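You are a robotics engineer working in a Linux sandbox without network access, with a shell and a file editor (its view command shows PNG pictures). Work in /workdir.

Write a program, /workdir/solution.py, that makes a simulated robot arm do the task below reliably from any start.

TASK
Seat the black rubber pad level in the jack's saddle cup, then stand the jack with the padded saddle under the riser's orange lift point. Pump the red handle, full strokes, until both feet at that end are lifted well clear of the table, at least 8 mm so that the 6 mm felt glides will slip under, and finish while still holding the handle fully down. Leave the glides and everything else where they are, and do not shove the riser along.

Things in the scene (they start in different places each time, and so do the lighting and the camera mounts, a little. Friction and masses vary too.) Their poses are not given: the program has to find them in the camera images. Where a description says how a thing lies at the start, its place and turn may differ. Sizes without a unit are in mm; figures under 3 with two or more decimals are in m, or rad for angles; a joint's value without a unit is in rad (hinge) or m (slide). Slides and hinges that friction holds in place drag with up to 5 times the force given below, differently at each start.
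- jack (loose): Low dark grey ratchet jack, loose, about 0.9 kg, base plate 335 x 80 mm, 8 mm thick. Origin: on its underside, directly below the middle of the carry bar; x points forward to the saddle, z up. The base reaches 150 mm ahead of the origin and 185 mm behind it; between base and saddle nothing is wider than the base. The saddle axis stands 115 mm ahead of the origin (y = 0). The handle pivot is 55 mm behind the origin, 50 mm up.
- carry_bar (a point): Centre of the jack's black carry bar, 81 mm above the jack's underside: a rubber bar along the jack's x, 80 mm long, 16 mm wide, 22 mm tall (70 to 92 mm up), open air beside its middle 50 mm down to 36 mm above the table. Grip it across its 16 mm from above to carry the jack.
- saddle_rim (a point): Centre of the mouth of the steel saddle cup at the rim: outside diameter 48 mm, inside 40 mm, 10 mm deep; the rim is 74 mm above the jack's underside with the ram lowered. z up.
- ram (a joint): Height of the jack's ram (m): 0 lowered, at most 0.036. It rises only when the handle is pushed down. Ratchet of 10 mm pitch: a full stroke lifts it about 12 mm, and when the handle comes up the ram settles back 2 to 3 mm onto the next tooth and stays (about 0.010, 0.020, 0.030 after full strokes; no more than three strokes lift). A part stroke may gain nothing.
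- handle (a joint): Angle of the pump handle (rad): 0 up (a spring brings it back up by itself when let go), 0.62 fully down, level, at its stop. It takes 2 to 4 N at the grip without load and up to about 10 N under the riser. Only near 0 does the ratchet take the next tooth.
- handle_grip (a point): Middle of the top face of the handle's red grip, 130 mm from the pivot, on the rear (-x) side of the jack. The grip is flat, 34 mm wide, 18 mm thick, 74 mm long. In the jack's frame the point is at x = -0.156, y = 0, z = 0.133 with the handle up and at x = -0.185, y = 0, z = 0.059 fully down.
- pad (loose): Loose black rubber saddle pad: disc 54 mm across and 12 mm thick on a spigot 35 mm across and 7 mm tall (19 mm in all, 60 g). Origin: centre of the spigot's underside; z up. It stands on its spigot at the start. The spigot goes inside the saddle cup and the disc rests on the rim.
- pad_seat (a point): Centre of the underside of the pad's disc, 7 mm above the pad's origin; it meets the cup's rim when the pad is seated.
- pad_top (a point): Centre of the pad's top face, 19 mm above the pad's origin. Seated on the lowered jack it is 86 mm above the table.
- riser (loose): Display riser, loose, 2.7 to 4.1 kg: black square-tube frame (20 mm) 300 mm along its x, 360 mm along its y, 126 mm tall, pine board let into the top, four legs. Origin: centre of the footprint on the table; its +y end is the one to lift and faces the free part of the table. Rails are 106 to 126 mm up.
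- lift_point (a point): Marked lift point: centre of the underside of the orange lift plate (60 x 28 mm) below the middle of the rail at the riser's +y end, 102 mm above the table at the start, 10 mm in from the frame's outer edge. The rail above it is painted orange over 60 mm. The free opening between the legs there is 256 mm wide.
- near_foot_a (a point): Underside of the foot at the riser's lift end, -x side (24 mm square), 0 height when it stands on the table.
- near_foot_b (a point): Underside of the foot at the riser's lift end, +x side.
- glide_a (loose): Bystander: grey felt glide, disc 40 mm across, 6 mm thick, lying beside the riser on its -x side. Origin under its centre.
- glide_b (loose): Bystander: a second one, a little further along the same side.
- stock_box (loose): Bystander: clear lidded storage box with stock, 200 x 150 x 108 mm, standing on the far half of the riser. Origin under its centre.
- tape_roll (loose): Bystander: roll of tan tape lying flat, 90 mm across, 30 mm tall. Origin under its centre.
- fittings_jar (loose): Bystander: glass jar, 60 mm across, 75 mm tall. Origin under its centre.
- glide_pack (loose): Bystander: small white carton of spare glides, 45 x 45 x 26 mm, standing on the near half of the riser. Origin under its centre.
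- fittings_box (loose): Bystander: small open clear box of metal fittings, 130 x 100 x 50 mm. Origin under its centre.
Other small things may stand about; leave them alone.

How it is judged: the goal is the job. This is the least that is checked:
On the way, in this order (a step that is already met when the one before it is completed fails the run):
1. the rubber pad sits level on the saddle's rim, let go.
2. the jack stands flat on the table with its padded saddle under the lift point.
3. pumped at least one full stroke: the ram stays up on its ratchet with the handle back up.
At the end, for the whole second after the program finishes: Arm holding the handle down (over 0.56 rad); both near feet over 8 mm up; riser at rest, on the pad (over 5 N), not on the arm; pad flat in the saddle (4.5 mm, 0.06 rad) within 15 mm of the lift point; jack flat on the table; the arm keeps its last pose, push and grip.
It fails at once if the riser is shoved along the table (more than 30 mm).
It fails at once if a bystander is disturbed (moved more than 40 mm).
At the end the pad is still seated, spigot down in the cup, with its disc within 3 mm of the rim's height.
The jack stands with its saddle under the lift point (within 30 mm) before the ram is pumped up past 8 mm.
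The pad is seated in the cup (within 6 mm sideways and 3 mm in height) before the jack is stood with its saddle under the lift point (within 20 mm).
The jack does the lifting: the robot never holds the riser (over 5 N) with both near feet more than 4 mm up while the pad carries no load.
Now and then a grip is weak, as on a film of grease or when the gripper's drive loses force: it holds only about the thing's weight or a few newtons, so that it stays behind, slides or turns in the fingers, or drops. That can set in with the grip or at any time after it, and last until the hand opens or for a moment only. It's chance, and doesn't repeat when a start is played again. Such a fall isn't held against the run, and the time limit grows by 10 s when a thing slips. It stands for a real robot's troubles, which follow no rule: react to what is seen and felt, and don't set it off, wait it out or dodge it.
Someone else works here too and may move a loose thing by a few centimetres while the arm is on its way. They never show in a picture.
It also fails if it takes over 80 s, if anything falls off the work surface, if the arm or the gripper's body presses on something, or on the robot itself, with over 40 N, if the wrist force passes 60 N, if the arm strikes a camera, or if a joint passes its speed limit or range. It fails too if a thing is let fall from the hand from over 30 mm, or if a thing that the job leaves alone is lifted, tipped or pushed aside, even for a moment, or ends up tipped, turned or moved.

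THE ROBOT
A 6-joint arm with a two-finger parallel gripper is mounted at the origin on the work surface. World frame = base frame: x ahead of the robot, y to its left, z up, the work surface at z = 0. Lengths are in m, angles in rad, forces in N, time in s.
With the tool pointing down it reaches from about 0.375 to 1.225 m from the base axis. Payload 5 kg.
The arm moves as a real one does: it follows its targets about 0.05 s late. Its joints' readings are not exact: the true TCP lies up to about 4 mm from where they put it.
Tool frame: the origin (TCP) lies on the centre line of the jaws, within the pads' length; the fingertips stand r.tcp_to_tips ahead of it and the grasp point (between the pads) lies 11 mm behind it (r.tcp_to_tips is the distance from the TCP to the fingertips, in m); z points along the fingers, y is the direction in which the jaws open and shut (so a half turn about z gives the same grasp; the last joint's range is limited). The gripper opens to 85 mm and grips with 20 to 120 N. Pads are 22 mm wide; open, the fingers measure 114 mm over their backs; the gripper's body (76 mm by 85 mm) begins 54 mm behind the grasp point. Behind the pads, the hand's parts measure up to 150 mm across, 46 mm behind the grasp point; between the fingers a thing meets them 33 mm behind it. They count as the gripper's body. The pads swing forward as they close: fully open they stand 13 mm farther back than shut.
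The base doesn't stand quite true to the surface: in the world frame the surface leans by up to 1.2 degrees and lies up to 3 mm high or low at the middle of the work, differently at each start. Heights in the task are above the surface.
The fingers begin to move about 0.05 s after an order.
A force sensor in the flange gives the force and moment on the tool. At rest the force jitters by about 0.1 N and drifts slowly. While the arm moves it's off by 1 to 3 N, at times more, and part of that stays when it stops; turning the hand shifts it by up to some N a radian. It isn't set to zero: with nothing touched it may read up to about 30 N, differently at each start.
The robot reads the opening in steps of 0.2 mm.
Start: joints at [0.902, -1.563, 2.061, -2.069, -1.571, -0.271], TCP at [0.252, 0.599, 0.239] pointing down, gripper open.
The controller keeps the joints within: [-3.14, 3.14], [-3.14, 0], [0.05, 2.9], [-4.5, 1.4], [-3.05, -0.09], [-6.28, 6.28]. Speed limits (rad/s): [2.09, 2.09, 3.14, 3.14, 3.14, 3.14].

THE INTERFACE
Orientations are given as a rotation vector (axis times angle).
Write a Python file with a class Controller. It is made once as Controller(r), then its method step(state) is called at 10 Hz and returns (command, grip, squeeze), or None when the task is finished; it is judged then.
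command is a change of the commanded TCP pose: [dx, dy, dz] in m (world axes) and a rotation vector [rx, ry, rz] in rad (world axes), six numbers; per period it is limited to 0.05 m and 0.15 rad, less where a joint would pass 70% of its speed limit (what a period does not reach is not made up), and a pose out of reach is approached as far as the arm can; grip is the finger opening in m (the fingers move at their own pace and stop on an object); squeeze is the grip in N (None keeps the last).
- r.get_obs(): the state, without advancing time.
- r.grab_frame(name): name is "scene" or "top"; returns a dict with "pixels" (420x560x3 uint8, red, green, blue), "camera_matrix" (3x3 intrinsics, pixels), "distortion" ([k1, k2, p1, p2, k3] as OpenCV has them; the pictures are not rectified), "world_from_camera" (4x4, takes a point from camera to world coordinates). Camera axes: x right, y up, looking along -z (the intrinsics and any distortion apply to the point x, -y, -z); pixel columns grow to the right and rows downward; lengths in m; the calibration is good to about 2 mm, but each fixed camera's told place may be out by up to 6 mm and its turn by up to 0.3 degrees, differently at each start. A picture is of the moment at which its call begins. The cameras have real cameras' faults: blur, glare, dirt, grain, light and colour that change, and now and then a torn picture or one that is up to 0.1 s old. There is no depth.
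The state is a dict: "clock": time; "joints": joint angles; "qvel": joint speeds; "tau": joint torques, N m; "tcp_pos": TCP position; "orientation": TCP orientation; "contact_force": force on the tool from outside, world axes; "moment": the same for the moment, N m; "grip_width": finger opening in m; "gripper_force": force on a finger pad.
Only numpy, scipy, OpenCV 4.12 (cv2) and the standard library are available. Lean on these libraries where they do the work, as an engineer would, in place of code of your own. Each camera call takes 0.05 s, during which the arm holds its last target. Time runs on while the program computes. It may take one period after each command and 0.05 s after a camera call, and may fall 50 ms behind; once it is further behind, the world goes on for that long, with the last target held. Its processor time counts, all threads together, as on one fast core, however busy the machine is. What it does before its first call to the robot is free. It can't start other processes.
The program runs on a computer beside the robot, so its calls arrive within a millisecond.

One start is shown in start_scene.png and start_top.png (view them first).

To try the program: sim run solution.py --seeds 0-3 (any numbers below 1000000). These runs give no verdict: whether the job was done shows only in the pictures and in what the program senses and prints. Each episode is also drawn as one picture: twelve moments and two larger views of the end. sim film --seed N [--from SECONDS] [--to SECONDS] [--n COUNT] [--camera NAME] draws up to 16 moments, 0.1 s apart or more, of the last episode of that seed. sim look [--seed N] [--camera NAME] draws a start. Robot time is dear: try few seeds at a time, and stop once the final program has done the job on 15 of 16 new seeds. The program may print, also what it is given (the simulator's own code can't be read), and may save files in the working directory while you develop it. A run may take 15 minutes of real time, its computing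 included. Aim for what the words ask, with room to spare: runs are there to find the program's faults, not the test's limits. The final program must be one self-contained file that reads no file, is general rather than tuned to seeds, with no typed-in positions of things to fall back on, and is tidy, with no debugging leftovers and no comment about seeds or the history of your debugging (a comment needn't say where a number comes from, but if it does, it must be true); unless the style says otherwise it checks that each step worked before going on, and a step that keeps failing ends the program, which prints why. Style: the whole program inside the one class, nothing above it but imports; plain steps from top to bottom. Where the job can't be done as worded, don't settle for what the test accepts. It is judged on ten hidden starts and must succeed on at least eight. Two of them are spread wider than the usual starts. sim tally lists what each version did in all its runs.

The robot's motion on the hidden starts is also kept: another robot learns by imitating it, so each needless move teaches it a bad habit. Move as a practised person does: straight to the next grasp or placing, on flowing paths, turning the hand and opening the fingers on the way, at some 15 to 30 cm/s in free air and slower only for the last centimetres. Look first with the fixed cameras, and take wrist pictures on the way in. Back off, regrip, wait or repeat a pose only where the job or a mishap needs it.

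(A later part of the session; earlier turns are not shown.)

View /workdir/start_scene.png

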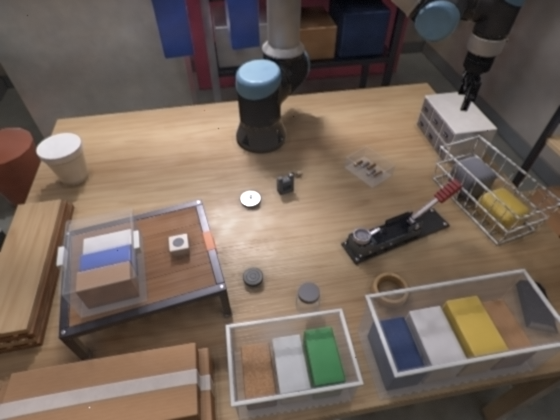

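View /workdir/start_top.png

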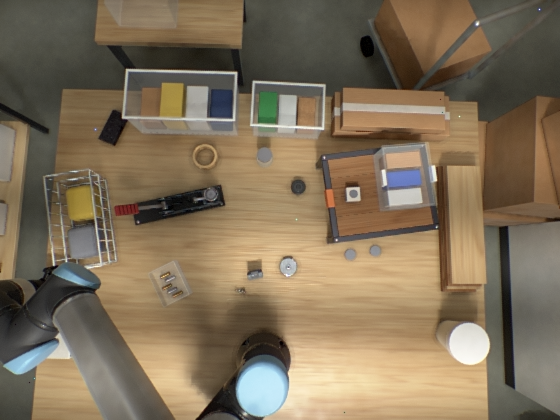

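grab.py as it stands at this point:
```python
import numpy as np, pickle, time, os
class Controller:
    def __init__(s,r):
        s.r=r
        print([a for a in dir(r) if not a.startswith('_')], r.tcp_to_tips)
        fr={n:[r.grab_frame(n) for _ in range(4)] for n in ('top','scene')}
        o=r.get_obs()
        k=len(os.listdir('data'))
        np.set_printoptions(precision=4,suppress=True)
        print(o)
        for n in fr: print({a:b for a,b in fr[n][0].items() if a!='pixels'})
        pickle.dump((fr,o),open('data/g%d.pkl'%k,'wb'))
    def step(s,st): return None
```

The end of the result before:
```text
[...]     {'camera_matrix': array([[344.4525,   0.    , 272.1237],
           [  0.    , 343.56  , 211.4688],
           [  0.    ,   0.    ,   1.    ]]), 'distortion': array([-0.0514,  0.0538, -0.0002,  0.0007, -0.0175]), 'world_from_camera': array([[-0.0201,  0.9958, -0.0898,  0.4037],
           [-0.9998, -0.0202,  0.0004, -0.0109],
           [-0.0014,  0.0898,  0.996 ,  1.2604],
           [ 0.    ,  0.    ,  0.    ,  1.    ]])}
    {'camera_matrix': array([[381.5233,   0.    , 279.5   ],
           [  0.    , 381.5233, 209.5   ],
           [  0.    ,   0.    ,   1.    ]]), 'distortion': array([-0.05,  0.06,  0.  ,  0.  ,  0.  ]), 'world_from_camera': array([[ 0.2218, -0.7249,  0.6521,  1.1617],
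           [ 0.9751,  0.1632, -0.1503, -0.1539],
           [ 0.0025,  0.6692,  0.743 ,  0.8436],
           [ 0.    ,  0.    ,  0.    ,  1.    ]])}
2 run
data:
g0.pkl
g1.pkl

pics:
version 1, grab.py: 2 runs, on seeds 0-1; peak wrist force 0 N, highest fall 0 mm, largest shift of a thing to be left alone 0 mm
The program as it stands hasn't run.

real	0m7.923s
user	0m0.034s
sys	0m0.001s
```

```bash
cd /workdir; sed -i '/print/d' grab.py; sim run grab.py --seeds 2-15 | grep -v peaks; ls data pics; cat > mont.py <<'E'
import pickle,cv2,numpy as np
for cam in ('top','scene'):
  for b in range(0,16,4):
    ims=[pickle.load(open(f'data/g{k}.pkl','rb'))[0][cam][0]['pixels'][:,:,::-1] for k in range(b,b+4)]
    ims=[cv2.resize(i,None,fx=1.7,fy=1.7,interpolation=cv2.INTER_CUBIC) for i in ims]
    cv2.imwrite(f'm_{cam}{b}.png',np.vstack([np.hstack(ims[:2]),np.hstack(ims[2:])]))
E
python3 mont.py
```

View /workdir/m_top0.png

View /workdir/m_scene0.png

```text
seed 2: ran (1.7 s)
seed 3: ran (1.7 s)
seed 4: ran (1.7 s)
seed 5: ran (1.7 s)
seed 6: ran (1.7 s)
seed 7: ran (1.7 s)
seed 8: ran (1.7 s)
seed 9: ran (1.7 s)
seed 10: ran (1.7 s)
seed 11: ran (1.7 s)
seed 12: ran (1.7 s)
seed 13: ran (1.7 s)
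seed 14: ran (1.7 s)
seed 15: ran (1.7 s)
14 run
data:
g0.pkl
g1.pkl
g10.pkl
g11.pkl
g12.pkl
g13.pkl
g14.pkl
g15.pkl
g2.pkl
g3.pkl
g4.pkl
g5.pkl
g6.pkl
g7.pkl
g8.pkl
g9.pkl

pics:
```

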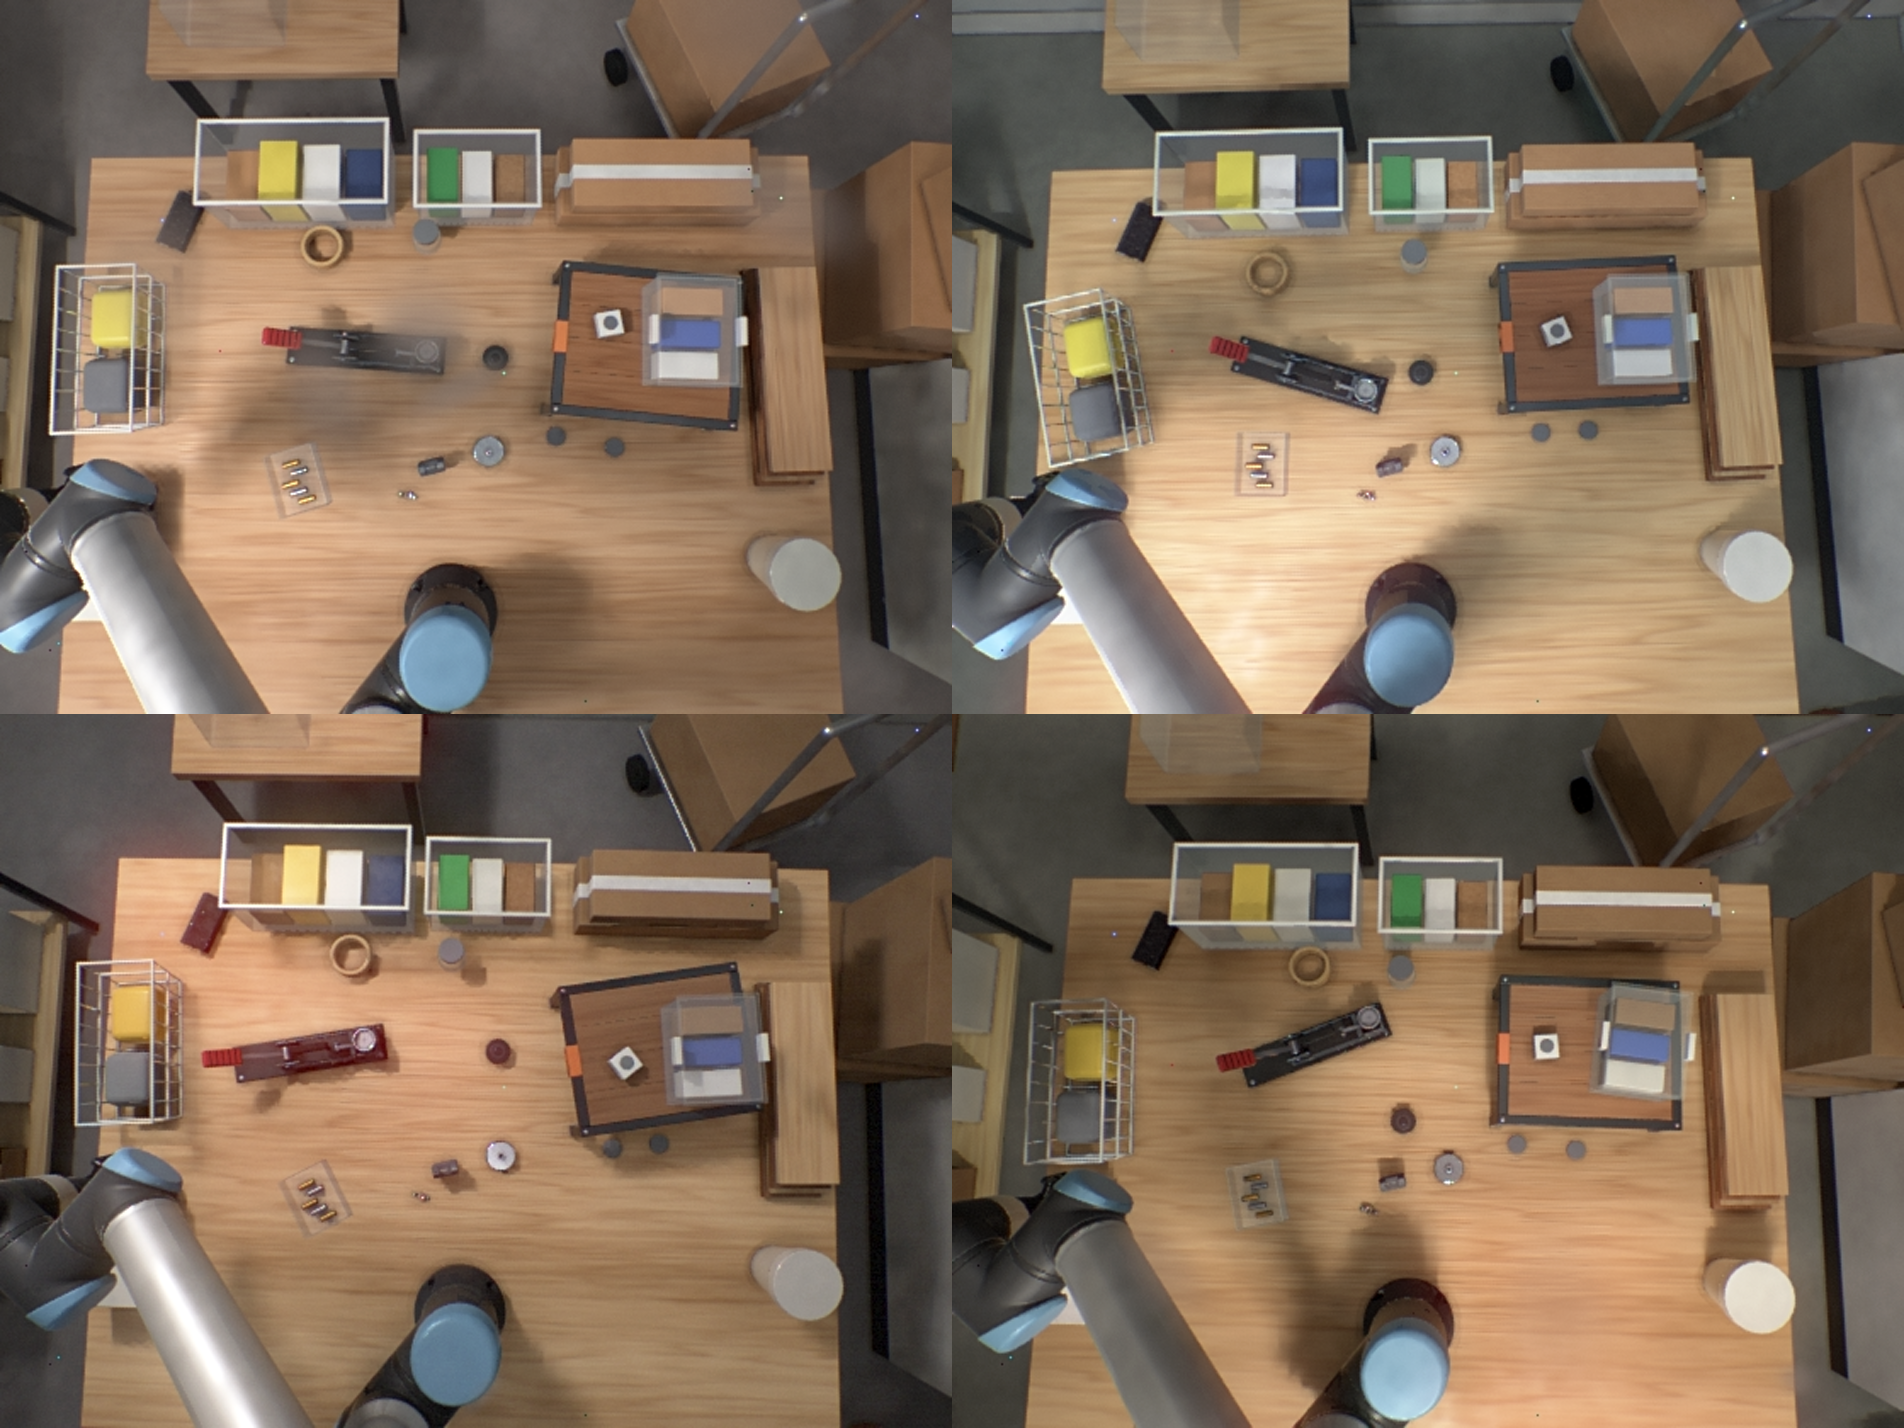

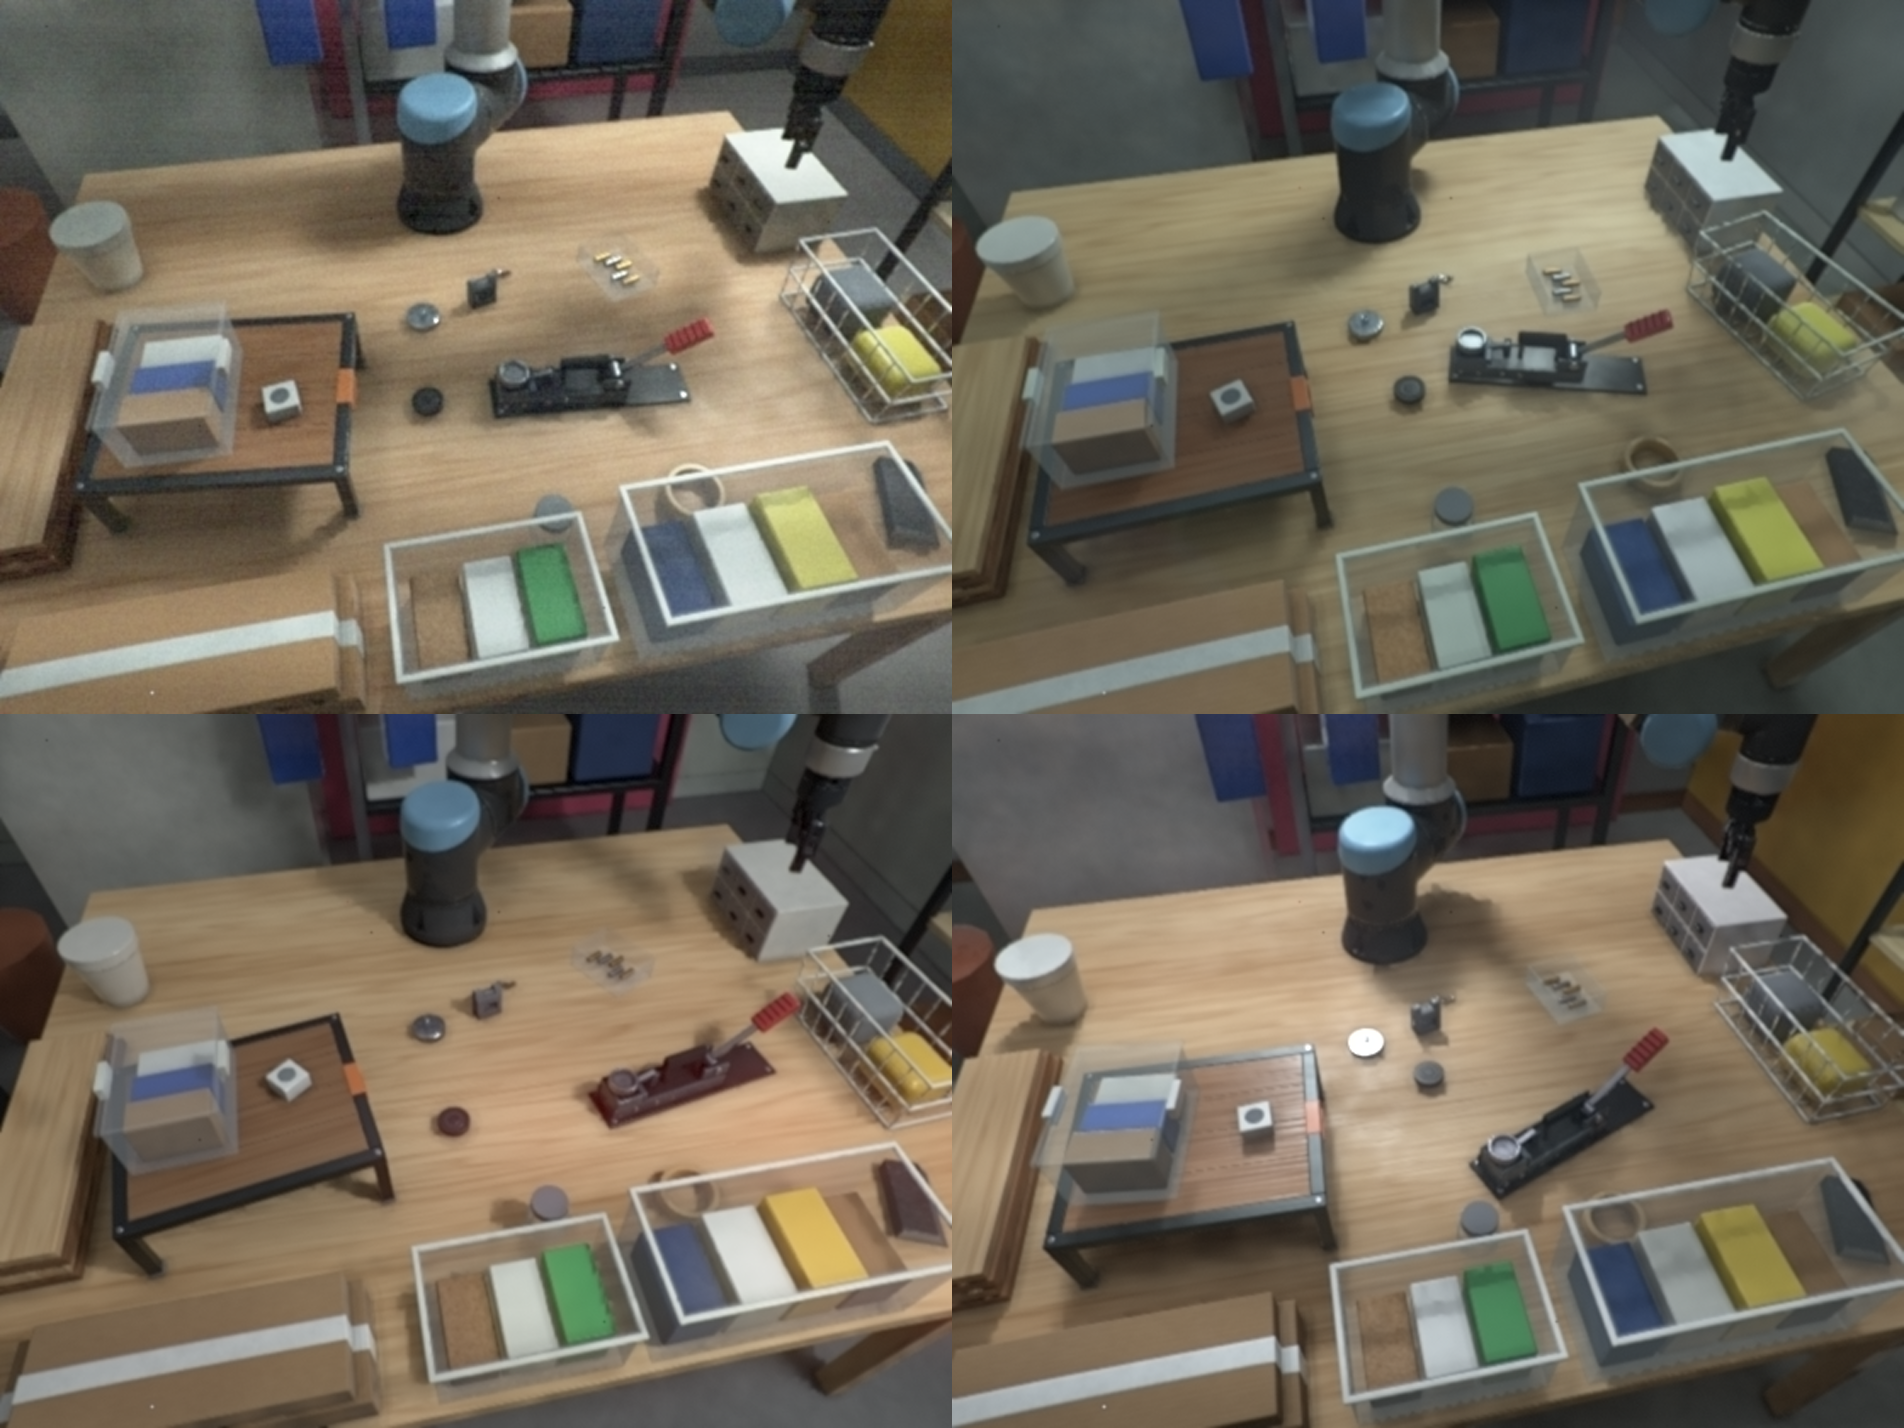

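```bash
cd /workdir; cat > lib.py <<'E'
import pickle,cv2,numpy as np
def load(k): return pickle.load(open(f'data/g{k}.pkl','rb'))
def proj(f,P):
    T=np.linalg.inv(f['world_from_camera']); c=(P.reshape(-1,3)@T[:3,:3].T+T[:3,3])*[1,-1,-1]
    x=c[:,:2]/c[:,2:]; k1,k2,p1,p2,k3=f['distortion']; r2=(x**2).sum(1,keepdims=True)
    X,Y=x[:,:1],x[:,1:]
    d=x*(1+k1*r2+k2*r2**2+k3*r2**3)+np.hstack([2*p1*X*Y+p2*(r2+2*X*X),p1*(r2+2*Y*Y)+2*p2*X*Y])
    K=f['camera_matrix']; return (d*[K[0,0],K[1,1]]+K[:2,2]).reshape(P.shape[:-1]+(2,))
def ortho(f,z,x0,x1,y0,y1,res,img=None):
    X,Y=np.meshgrid(np.arange(x1,x0,-res),np.arange(y1,y0,-res),indexing='ij')
    uv=proj(f,np.dstack([X,Y,X*0+z])).astype(np.float32)
    return cv2.remap(f['pixels'] if img is None else img,uv[...,0],uv[...,1],cv2.INTER_CUBIC)
E
cat > m2.py <<'E'
from lib import *
for cam in('top','scene'):
  ims=[ortho(load(k)[0][cam][0],0.02,0.25,0.9,-0.65,0.6,0.002)[:,:,::-1] for k in range(4,16)]
  cv2.imwrite(f'o_{cam}.png',np.vstack([np.hstack(ims[i:i+3]) for i in range(0,12,3)]))
ims=[]
for k in (1,3):
  fr=load(k)[0]
  a=np.mean([f['pixels'] for f in fr['top']],0)[150:270,110:350]; b=np.mean([f['pixels'] for f in fr['scene']],0)[170:290,200:440]
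  ims.append(np.hstack([cv2.resize((255*(x/255)**.7).astype(np.uint8),None,fx=4,fy=4,interpolation=cv2.INTER_CUBIC)[:,:,::-1] for x in(a,b)]))
cv2.imwrite('z.png',np.vstack(ims))
E
python3 m2.py
```

View /workdir/o_top.png

View /workdir/o_scene.png

View /workdir/z.png

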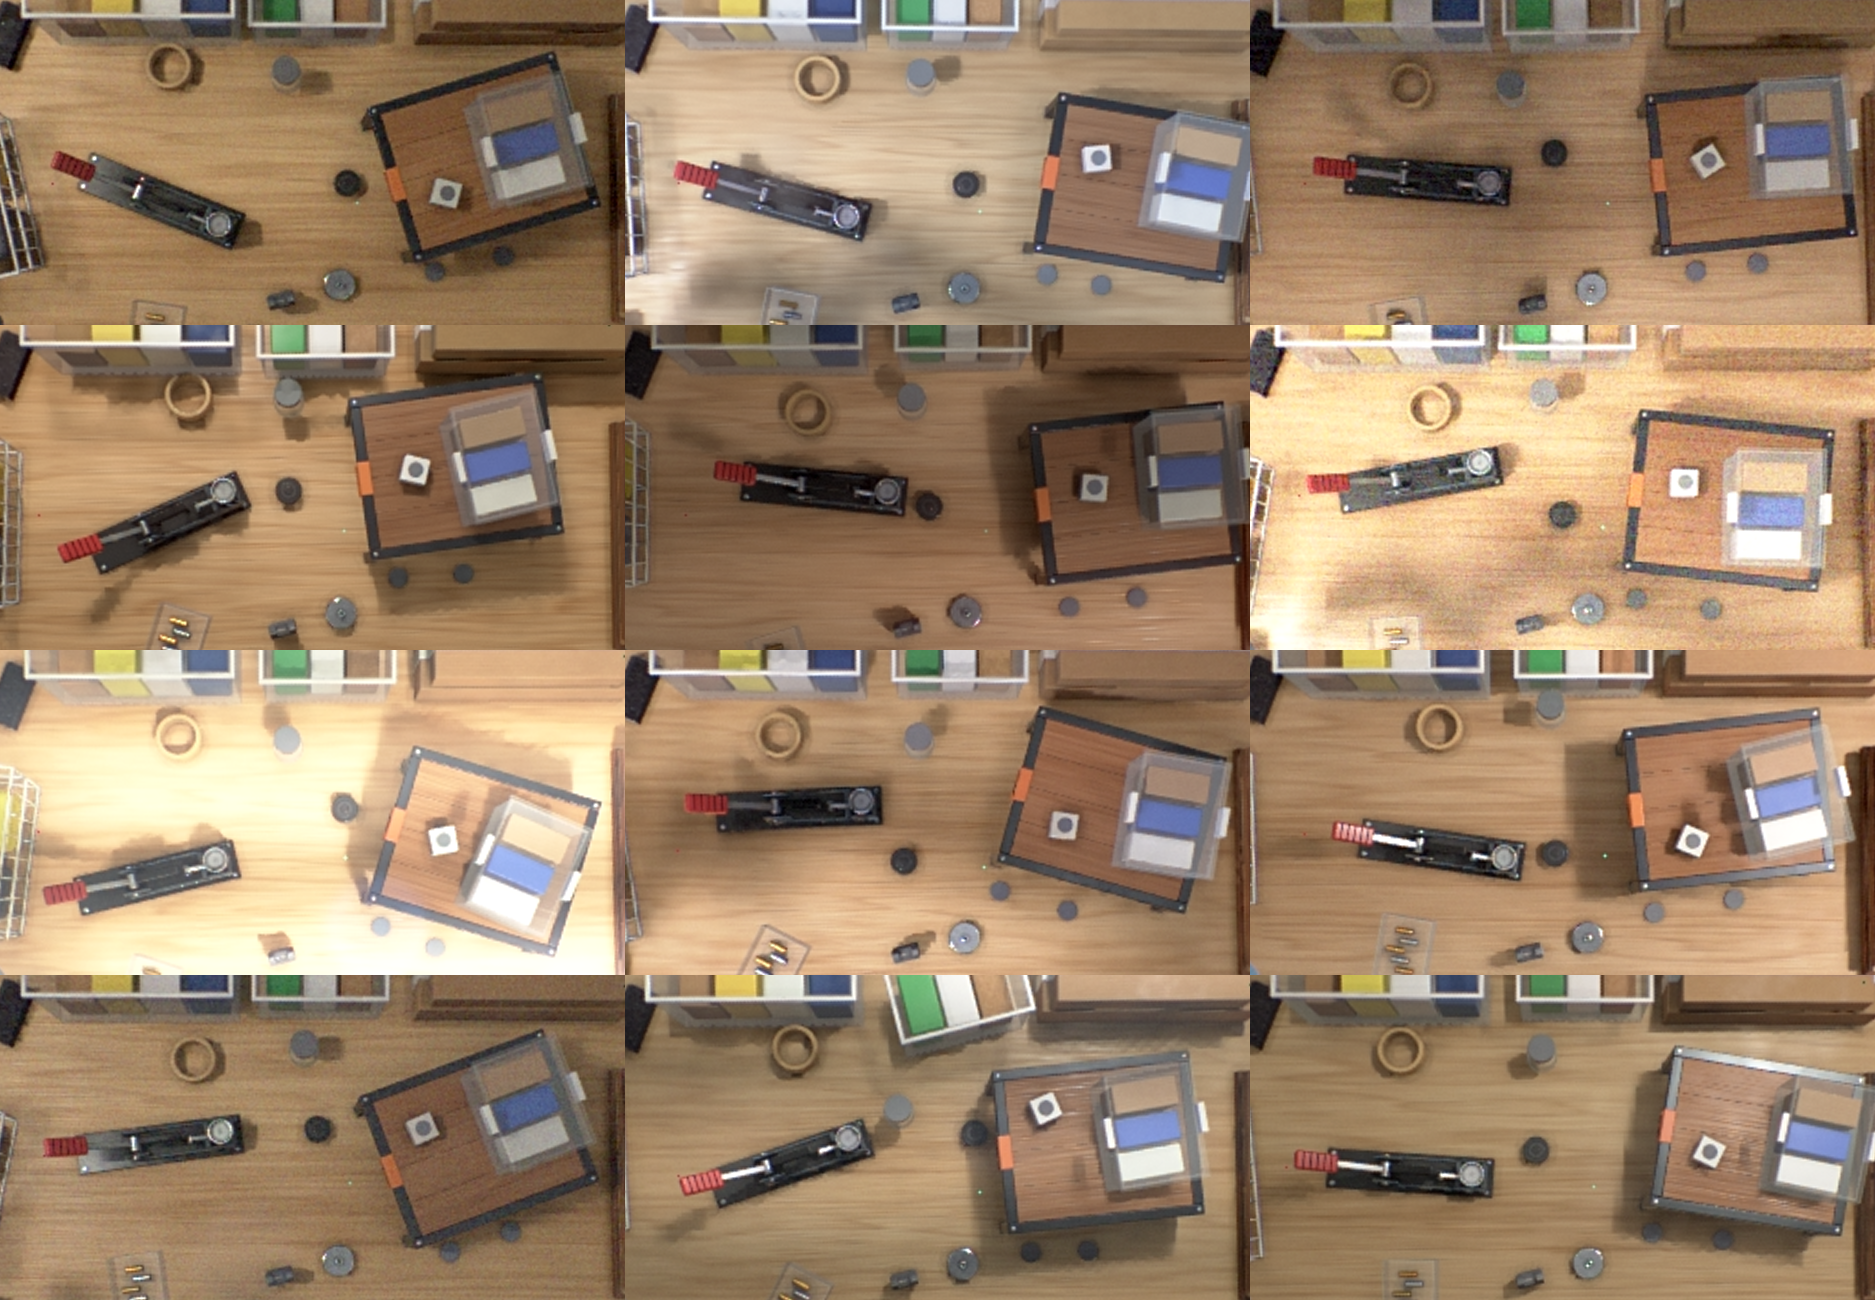

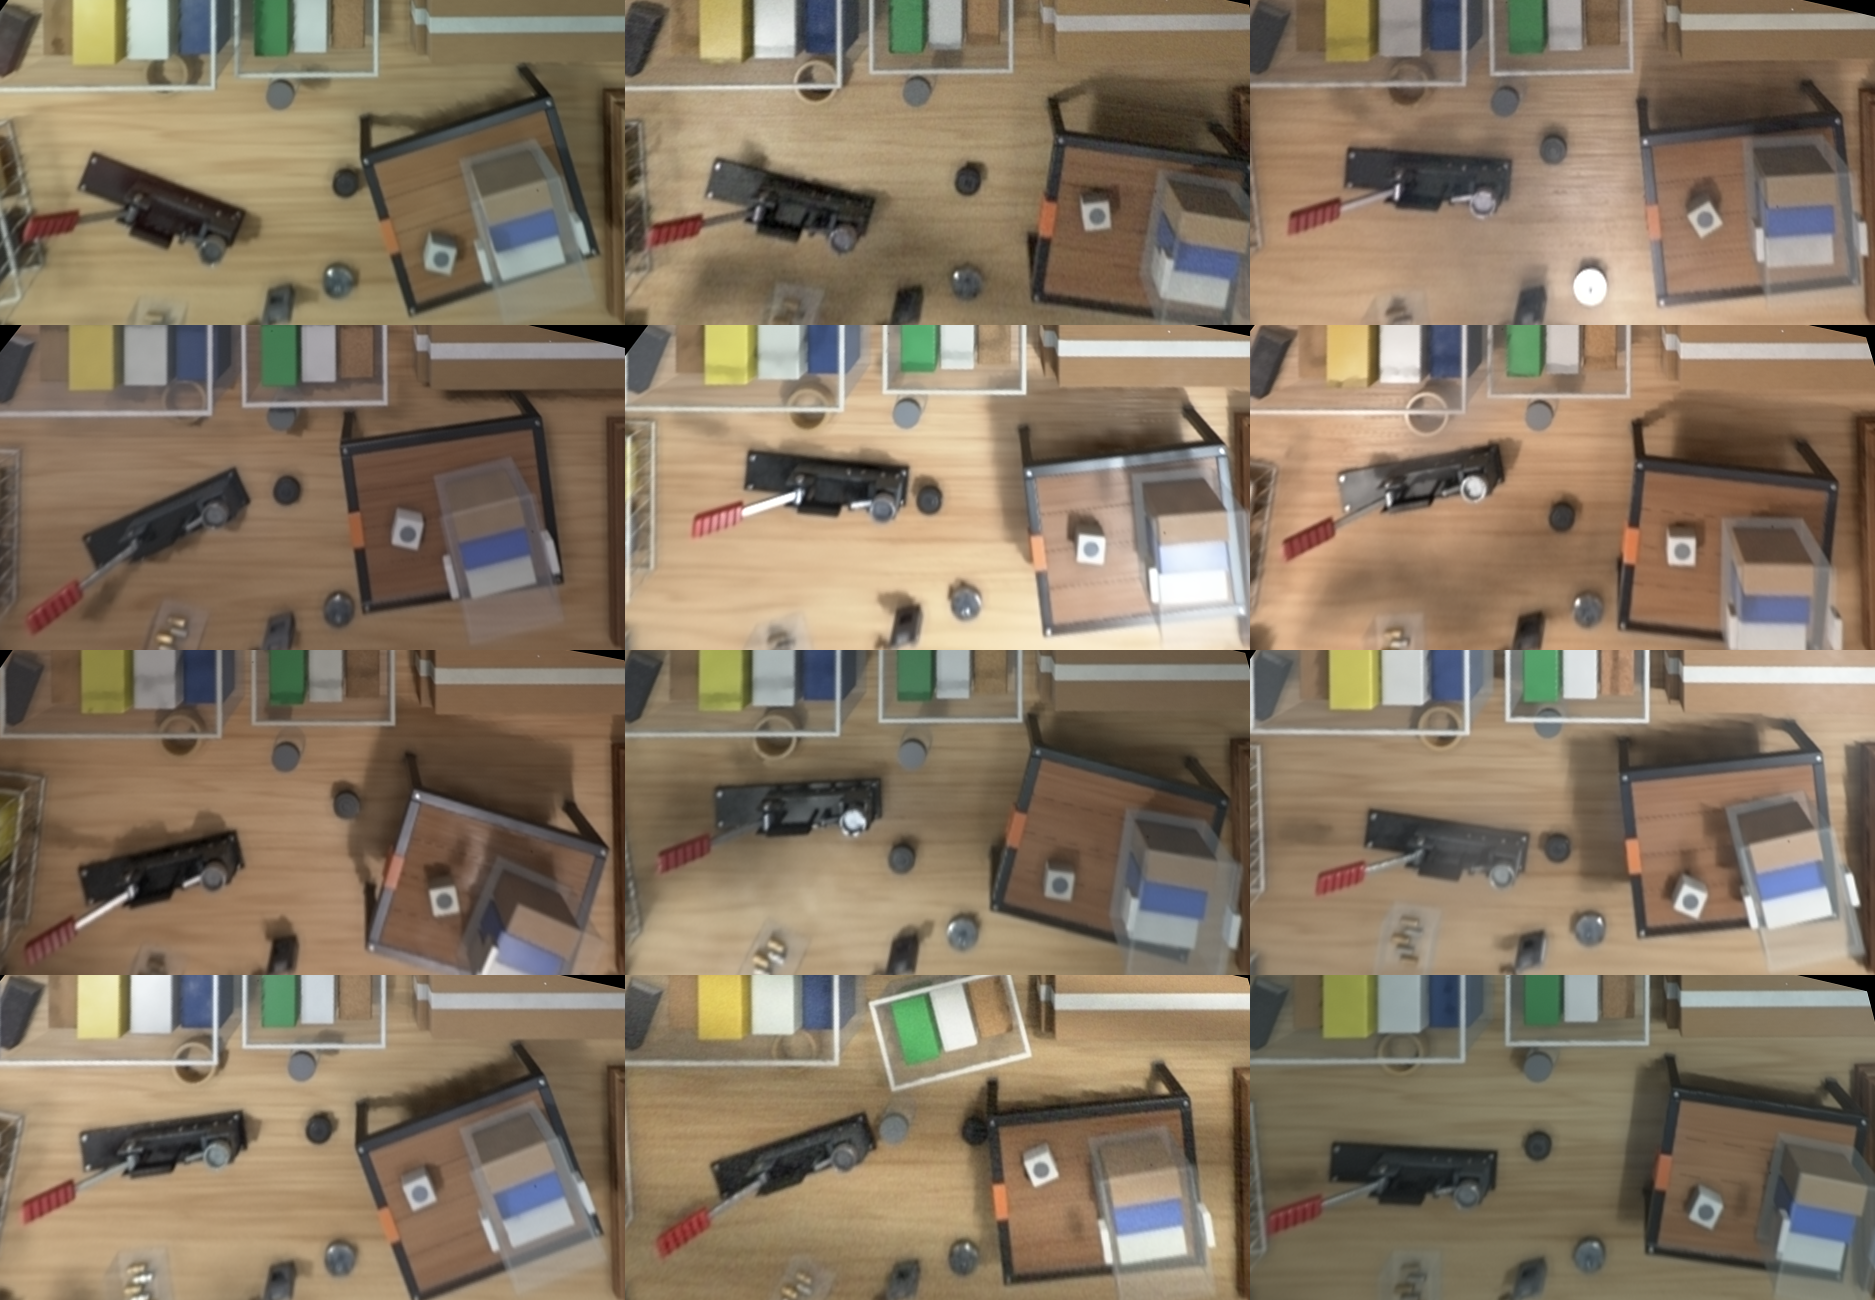

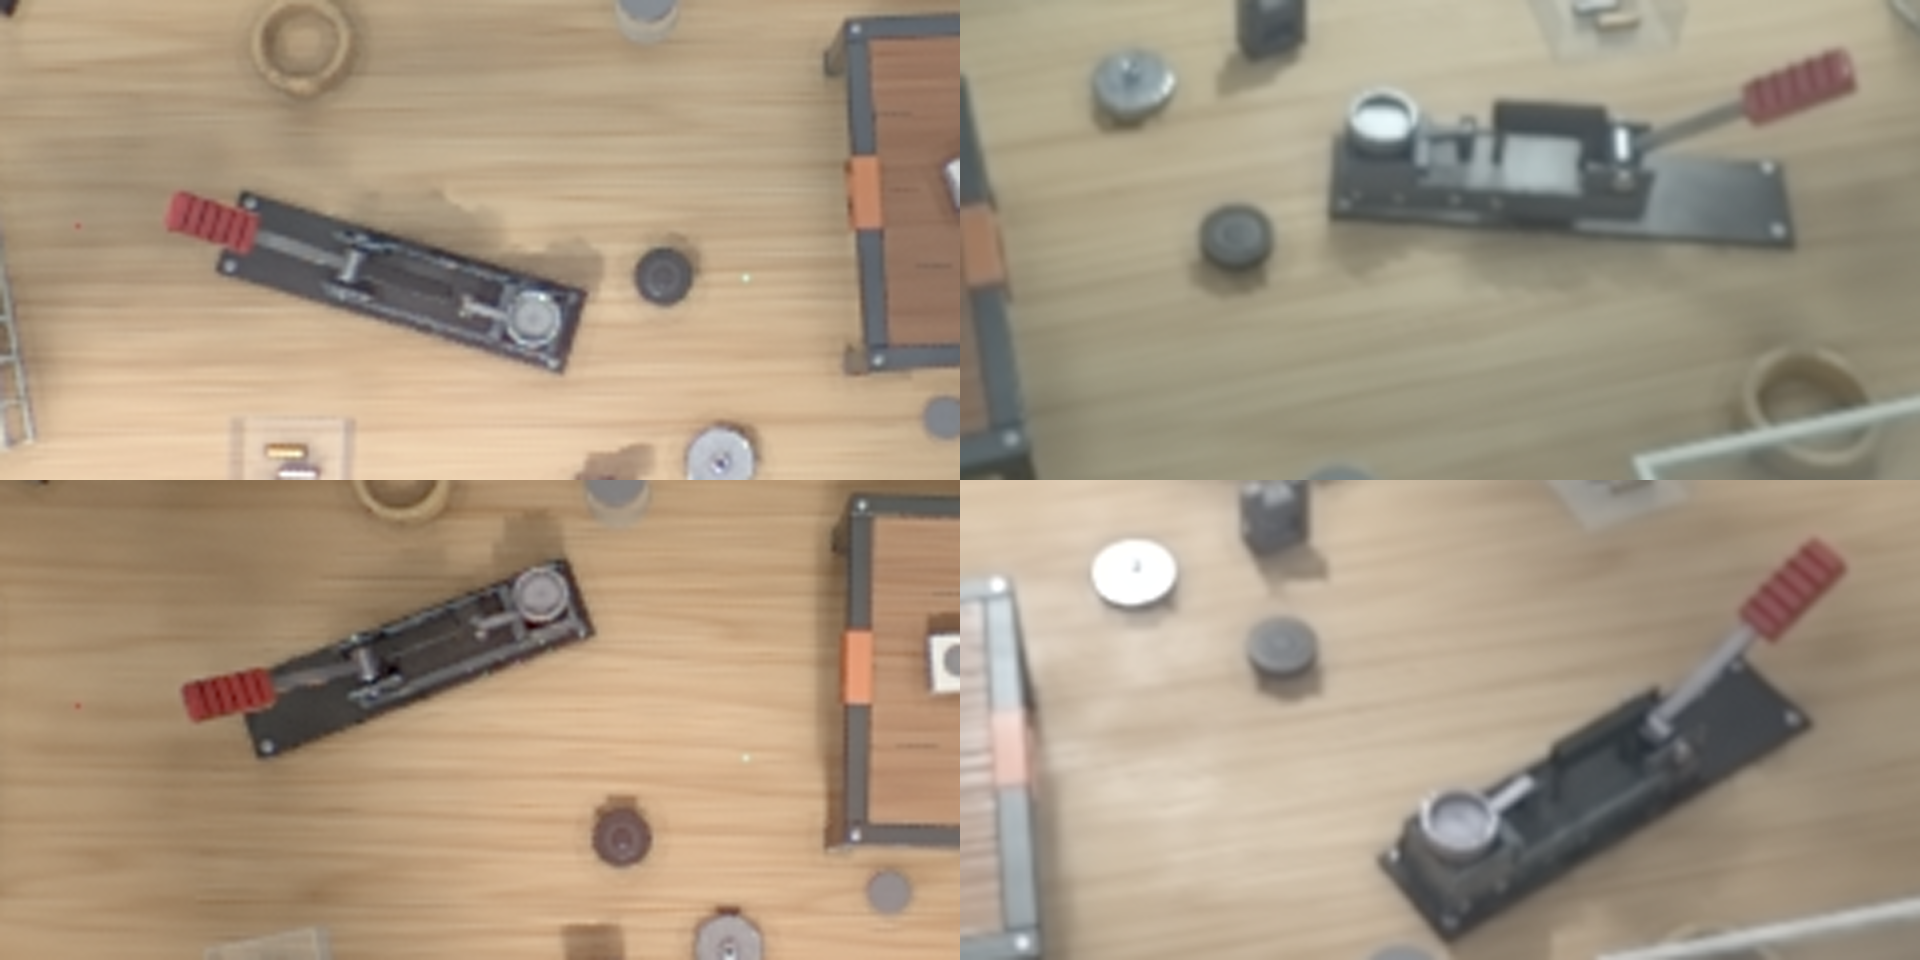

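```bash
cd /workdir; cat > vis.py <<'E'
import cv2
import numpy as np
from scipy.ndimage import map_coordinates
from scipy.spatial.transform import Rotation


class Controller:
    # Layout of the estimated state: camera errors, table plane, and (x, y, yaw) of each thing.
    SLOT = {"top": slice(0, 6), "scene": slice(6, 12), "table": slice(12, 15),
            "jack": slice(15, 18), "riser": slice(18, 21), "pad": slice(21, 24)}
    WORK_CENTRE = np.array([0.6, 0.0])
    DARK, RED, HIDES = range(3)

    def __init__(self, r):
        cv2.setNumThreads(1)
        self.r = r
        camera_sd = [0.0035] * 3 + [0.0022] * 3
        self.x = np.zeros(24)
        self.cov = np.diag(np.square(camera_sd * 2 + [0.003, 0.011, 0.011] + [0.02, 0.02, 0.1] * 3))
        self.shapes = self.build_shapes()

    @staticmethod
    def box(xs, ys, zs):
        return np.array([(x, y, z) for x in xs for y in ys for z in zs]) / 1000

    @staticmethod
    def disc(x, radius, zs):
        turn = np.linspace(0, 2 * np.pi, 32, endpoint=False)
        return np.array([(x + radius * np.cos(a), radius * np.sin(a), z) for a in turn for z in zs]) / 1000

    @staticmethod
    def on_handle(points, angle):
        return Rotation.from_rotvec([0, 0.62 - angle, 0]).apply(points) + [-0.055, 0, 0.050]

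    def build_shapes(self):
        box, disc = self.box, self.disc
        jack = [(self.DARK, box((-185, 150), (-40, 40), (0, 8))),
                (self.DARK, box((-40, 40), (-8, 8), (70, 92))),
                (self.RED, self.on_handle(box((-167, -93), (-17, 17), (-9, 9)), 0)),
                (self.HIDES, self.on_handle(box((-167, 0), (-9, 9), (-6, 6)), 0)),
                (self.HIDES, self.on_handle(box((-167, -93), (-17, 17), (-9, 9)), 0)),
                (self.HIDES, box((-72, 140), (-28, 28), (8, 40))),
                (self.HIDES, box((-72, -38), (-28, 28), (8, 62))),
                (self.HIDES, box((-40, 115), (-8, 8), (8, 68))),
                (self.HIDES, disc(115, 27, (40, 86)))]
        riser = [(self.RED, box((-30, 30), (160, 180), (126,)))]
        for s in (-1, 1):
            riser += [(self.DARK, np.vstack([box((30 * s, 150 * s), (160, 180), (126,)),
                                             box((30 * s, 150 * s), (180,), (106,))])),
                      (self.DARK, np.vstack([box((130 * s, 150 * s), (-180, 180), (126,)),
                                             box((150 * s,), (-180, 180), (106,))])),
                      (self.HIDES, box((130 * s, 150 * s), (160, 180), (0, 106)))]
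        riser = [(kind, points - [0, 0.170, 0]) for kind, points in riser]
        pad = [(self.DARK, disc(0, 27, (7, 19))), (self.DARK, disc(0, 17.5, (0, 7)))]
        return {"jack": jack, "riser": riser, "pad": pad}

    def table_z(self, xy, x=None):
        plane = (self.x if x is None else x)[self.SLOT["table"]]
        return plane[0] + (np.asarray(xy)[..., :2] - self.WORK_CENTRE) @ plane[1:]

    def on_table(self, pose, points, x=None):
        x = self.x if x is None else x
        _, sx, sy = x[self.SLOT["table"]]
        turn = cv2.Rodrigues(np.array([sy, -sx, 0]))[0] @ cv2.Rodrigues(np.array([0, 0, pose[2]]))[0]
        return np.asarray(points) @ turn.T + [pose[0], pose[1], self.table_z(pose, x)]

    def picture(self, name):
        frame = dict(self.r.grab_frame(name), name=name)
        red, green, blue = cv2.split(frame["pixels"].astype(np.float32))
        wood = np.maximum(red + 0.5 * green - 0.6 * blue, 0) + 25
        frame["layers"] = [-wood / cv2.blur(cv2.dilate(cv2.blur(wood, (3, 3)), np.ones((7, 7))), (9, 9)),
                           1.5 * (red - green) / cv2.blur(red + 20, (9, 9))]
        return frame

    def extrinsics(self, frame, x=None):
        error = (self.x if x is None else x)[self.SLOT[frame["name"]]]
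        told = frame["world_from_camera"]
        turn = (cv2.Rodrigues(error[3:])[0] @ told[:3, :3] * [1, -1, -1]).T
        return turn, -turn @ (told[:3, 3] + error[:3])

    def project(self, frame, points, x=None):
        turn, shift = self.extrinsics(frame, x)
        return cv2.projectPoints(points @ turn.T + shift, np.zeros(3), np.zeros(3),
                                 frame["camera_matrix"], frame["distortion"])[0][:, 0]

    def plan_view(self, frame, centre, half, height, cell):
        """Returns the maps that rectify a picture onto a plane above the table, and the map's corner."""
        corner = np.asarray(centre[:2]) - half
        origin = np.append(corner, self.table_z(corner) + height)
        _, sx, sy = self.x[self.SLOT["table"]]
        turn, shift = self.extrinsics(frame)
        rays = np.column_stack([turn @ [cell, 0, cell * sx], turn @ [0, cell, cell * sy], turn @ origin + shift])
        size = tuple(int(n) for n in np.round(2 * np.asarray(half) / cell) + 1)
        maps = cv2.initUndistortRectifyMap(frame["camera_matrix"], frame["distortion"], np.linalg.inv(rays),
                                           np.eye(3), size, cv2.CV_32FC1)
        return maps, corner

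    def outline(self, frame, shape, place, hidden=()):
        """Samples the visible outline of a shape: points in its own frame, image normals, layers."""
        covered = np.zeros(frame["pixels"].shape[:2], np.uint8)
        blocked = covered.copy()
        for points in hidden:
            cv2.fillConvexPoly(blocked, cv2.convexHull(np.int32(self.project(frame, points).round())), 1)
        found = []
        for kind, points in shape:
            pixels = self.project(frame, place(points))
            hull = cv2.convexHull(np.float32(pixels), returnPoints=False)[:, 0]
            if kind != self.RED:
                cv2.fillConvexPoly(covered, np.int32(16 * pixels[hull]), 1, shift=4)
            if kind == self.HIDES:
                continue
            loop = np.append(hull, hull[0])
            sides = np.diff(pixels[loop], axis=0)
            lengths = np.linalg.norm(sides, axis=1) + 1e-9
            run = np.append(0, np.cumsum(lengths))
            at = np.arange(0.5, run[-1], np.clip(run[-1] / 50, 1.2, 3))
            side = np.searchsorted(run, at) - 1
            share = ((at - run[side]) / lengths[side])[:, None]
            found.append(np.column_stack([points[loop[side]] * (1 - share) + points[loop[side + 1]] * share,
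                                          sides[side, ::-1] * [1, -1] / lengths[side, None], np.full(len(at), kind)]))
        found = np.vstack(found)
        points, normals, kinds = found[:, :3], found[:, 3:5], found[:, 5].astype(int)
        pixels = self.project(frame, place(points))

        def under(mask, reach):
            return map_coordinates(mask, (pixels + reach * normals).T[::-1], order=0, cval=1) > 0
        keep = ~under(blocked, 2) & ~under(blocked, -2)
        keep &= (kinds == self.RED) | ~(under(covered, 2) | under(covered, 3))
        return points[keep], normals[keep], kinds[keep]

    def search(self, name, frame, centre, half, yaws, hidden=()):
        """Scores every pose on a grid by its outline; returns scores[yaw, y, x] and the grid's corner."""
        height, reach, cell = {"jack": (0.008, 0.26, 0.004), "riser": (0.126, 0.39, 0.004), "pad": (0.013, 0.04, 0.002)}[name]
        maps, corner = self.plan_view(frame, centre, np.asarray(half) + reach, height, cell)
        ...
E
cat > t0.py <<'E'
from lib import *
from vis import Controller
class R:
    def __init__(s,k): s.fr=load(k)[0]
    def grab_frame(s,n): return s.fr[n][0]
rows=[]
for k in (0,2,3,9,10,14):
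    c=Controller(R(k)); row=[]
    for n,sl in(('top',np.s_[130:270,100:450]),('scene',np.s_[170:310,60:480])):
        f=c.picture(n)
        row.append(np.hstack([np.clip(-f['layers'][0][sl]*200,0,255),np.clip(f['layers'][1][sl]*200,0,255)]))
    rows.append(np.hstack(row))
cv2.imwrite('z.png',cv2.resize(np.vstack(rows).astype(np.uint8),None,fx=1.3,fy=1.3))
E
python3 t0.py; sim look --seed 20 --camera top
```

View /workdir/z.png

```text
picture: /workdir/pics/look_1.png
```

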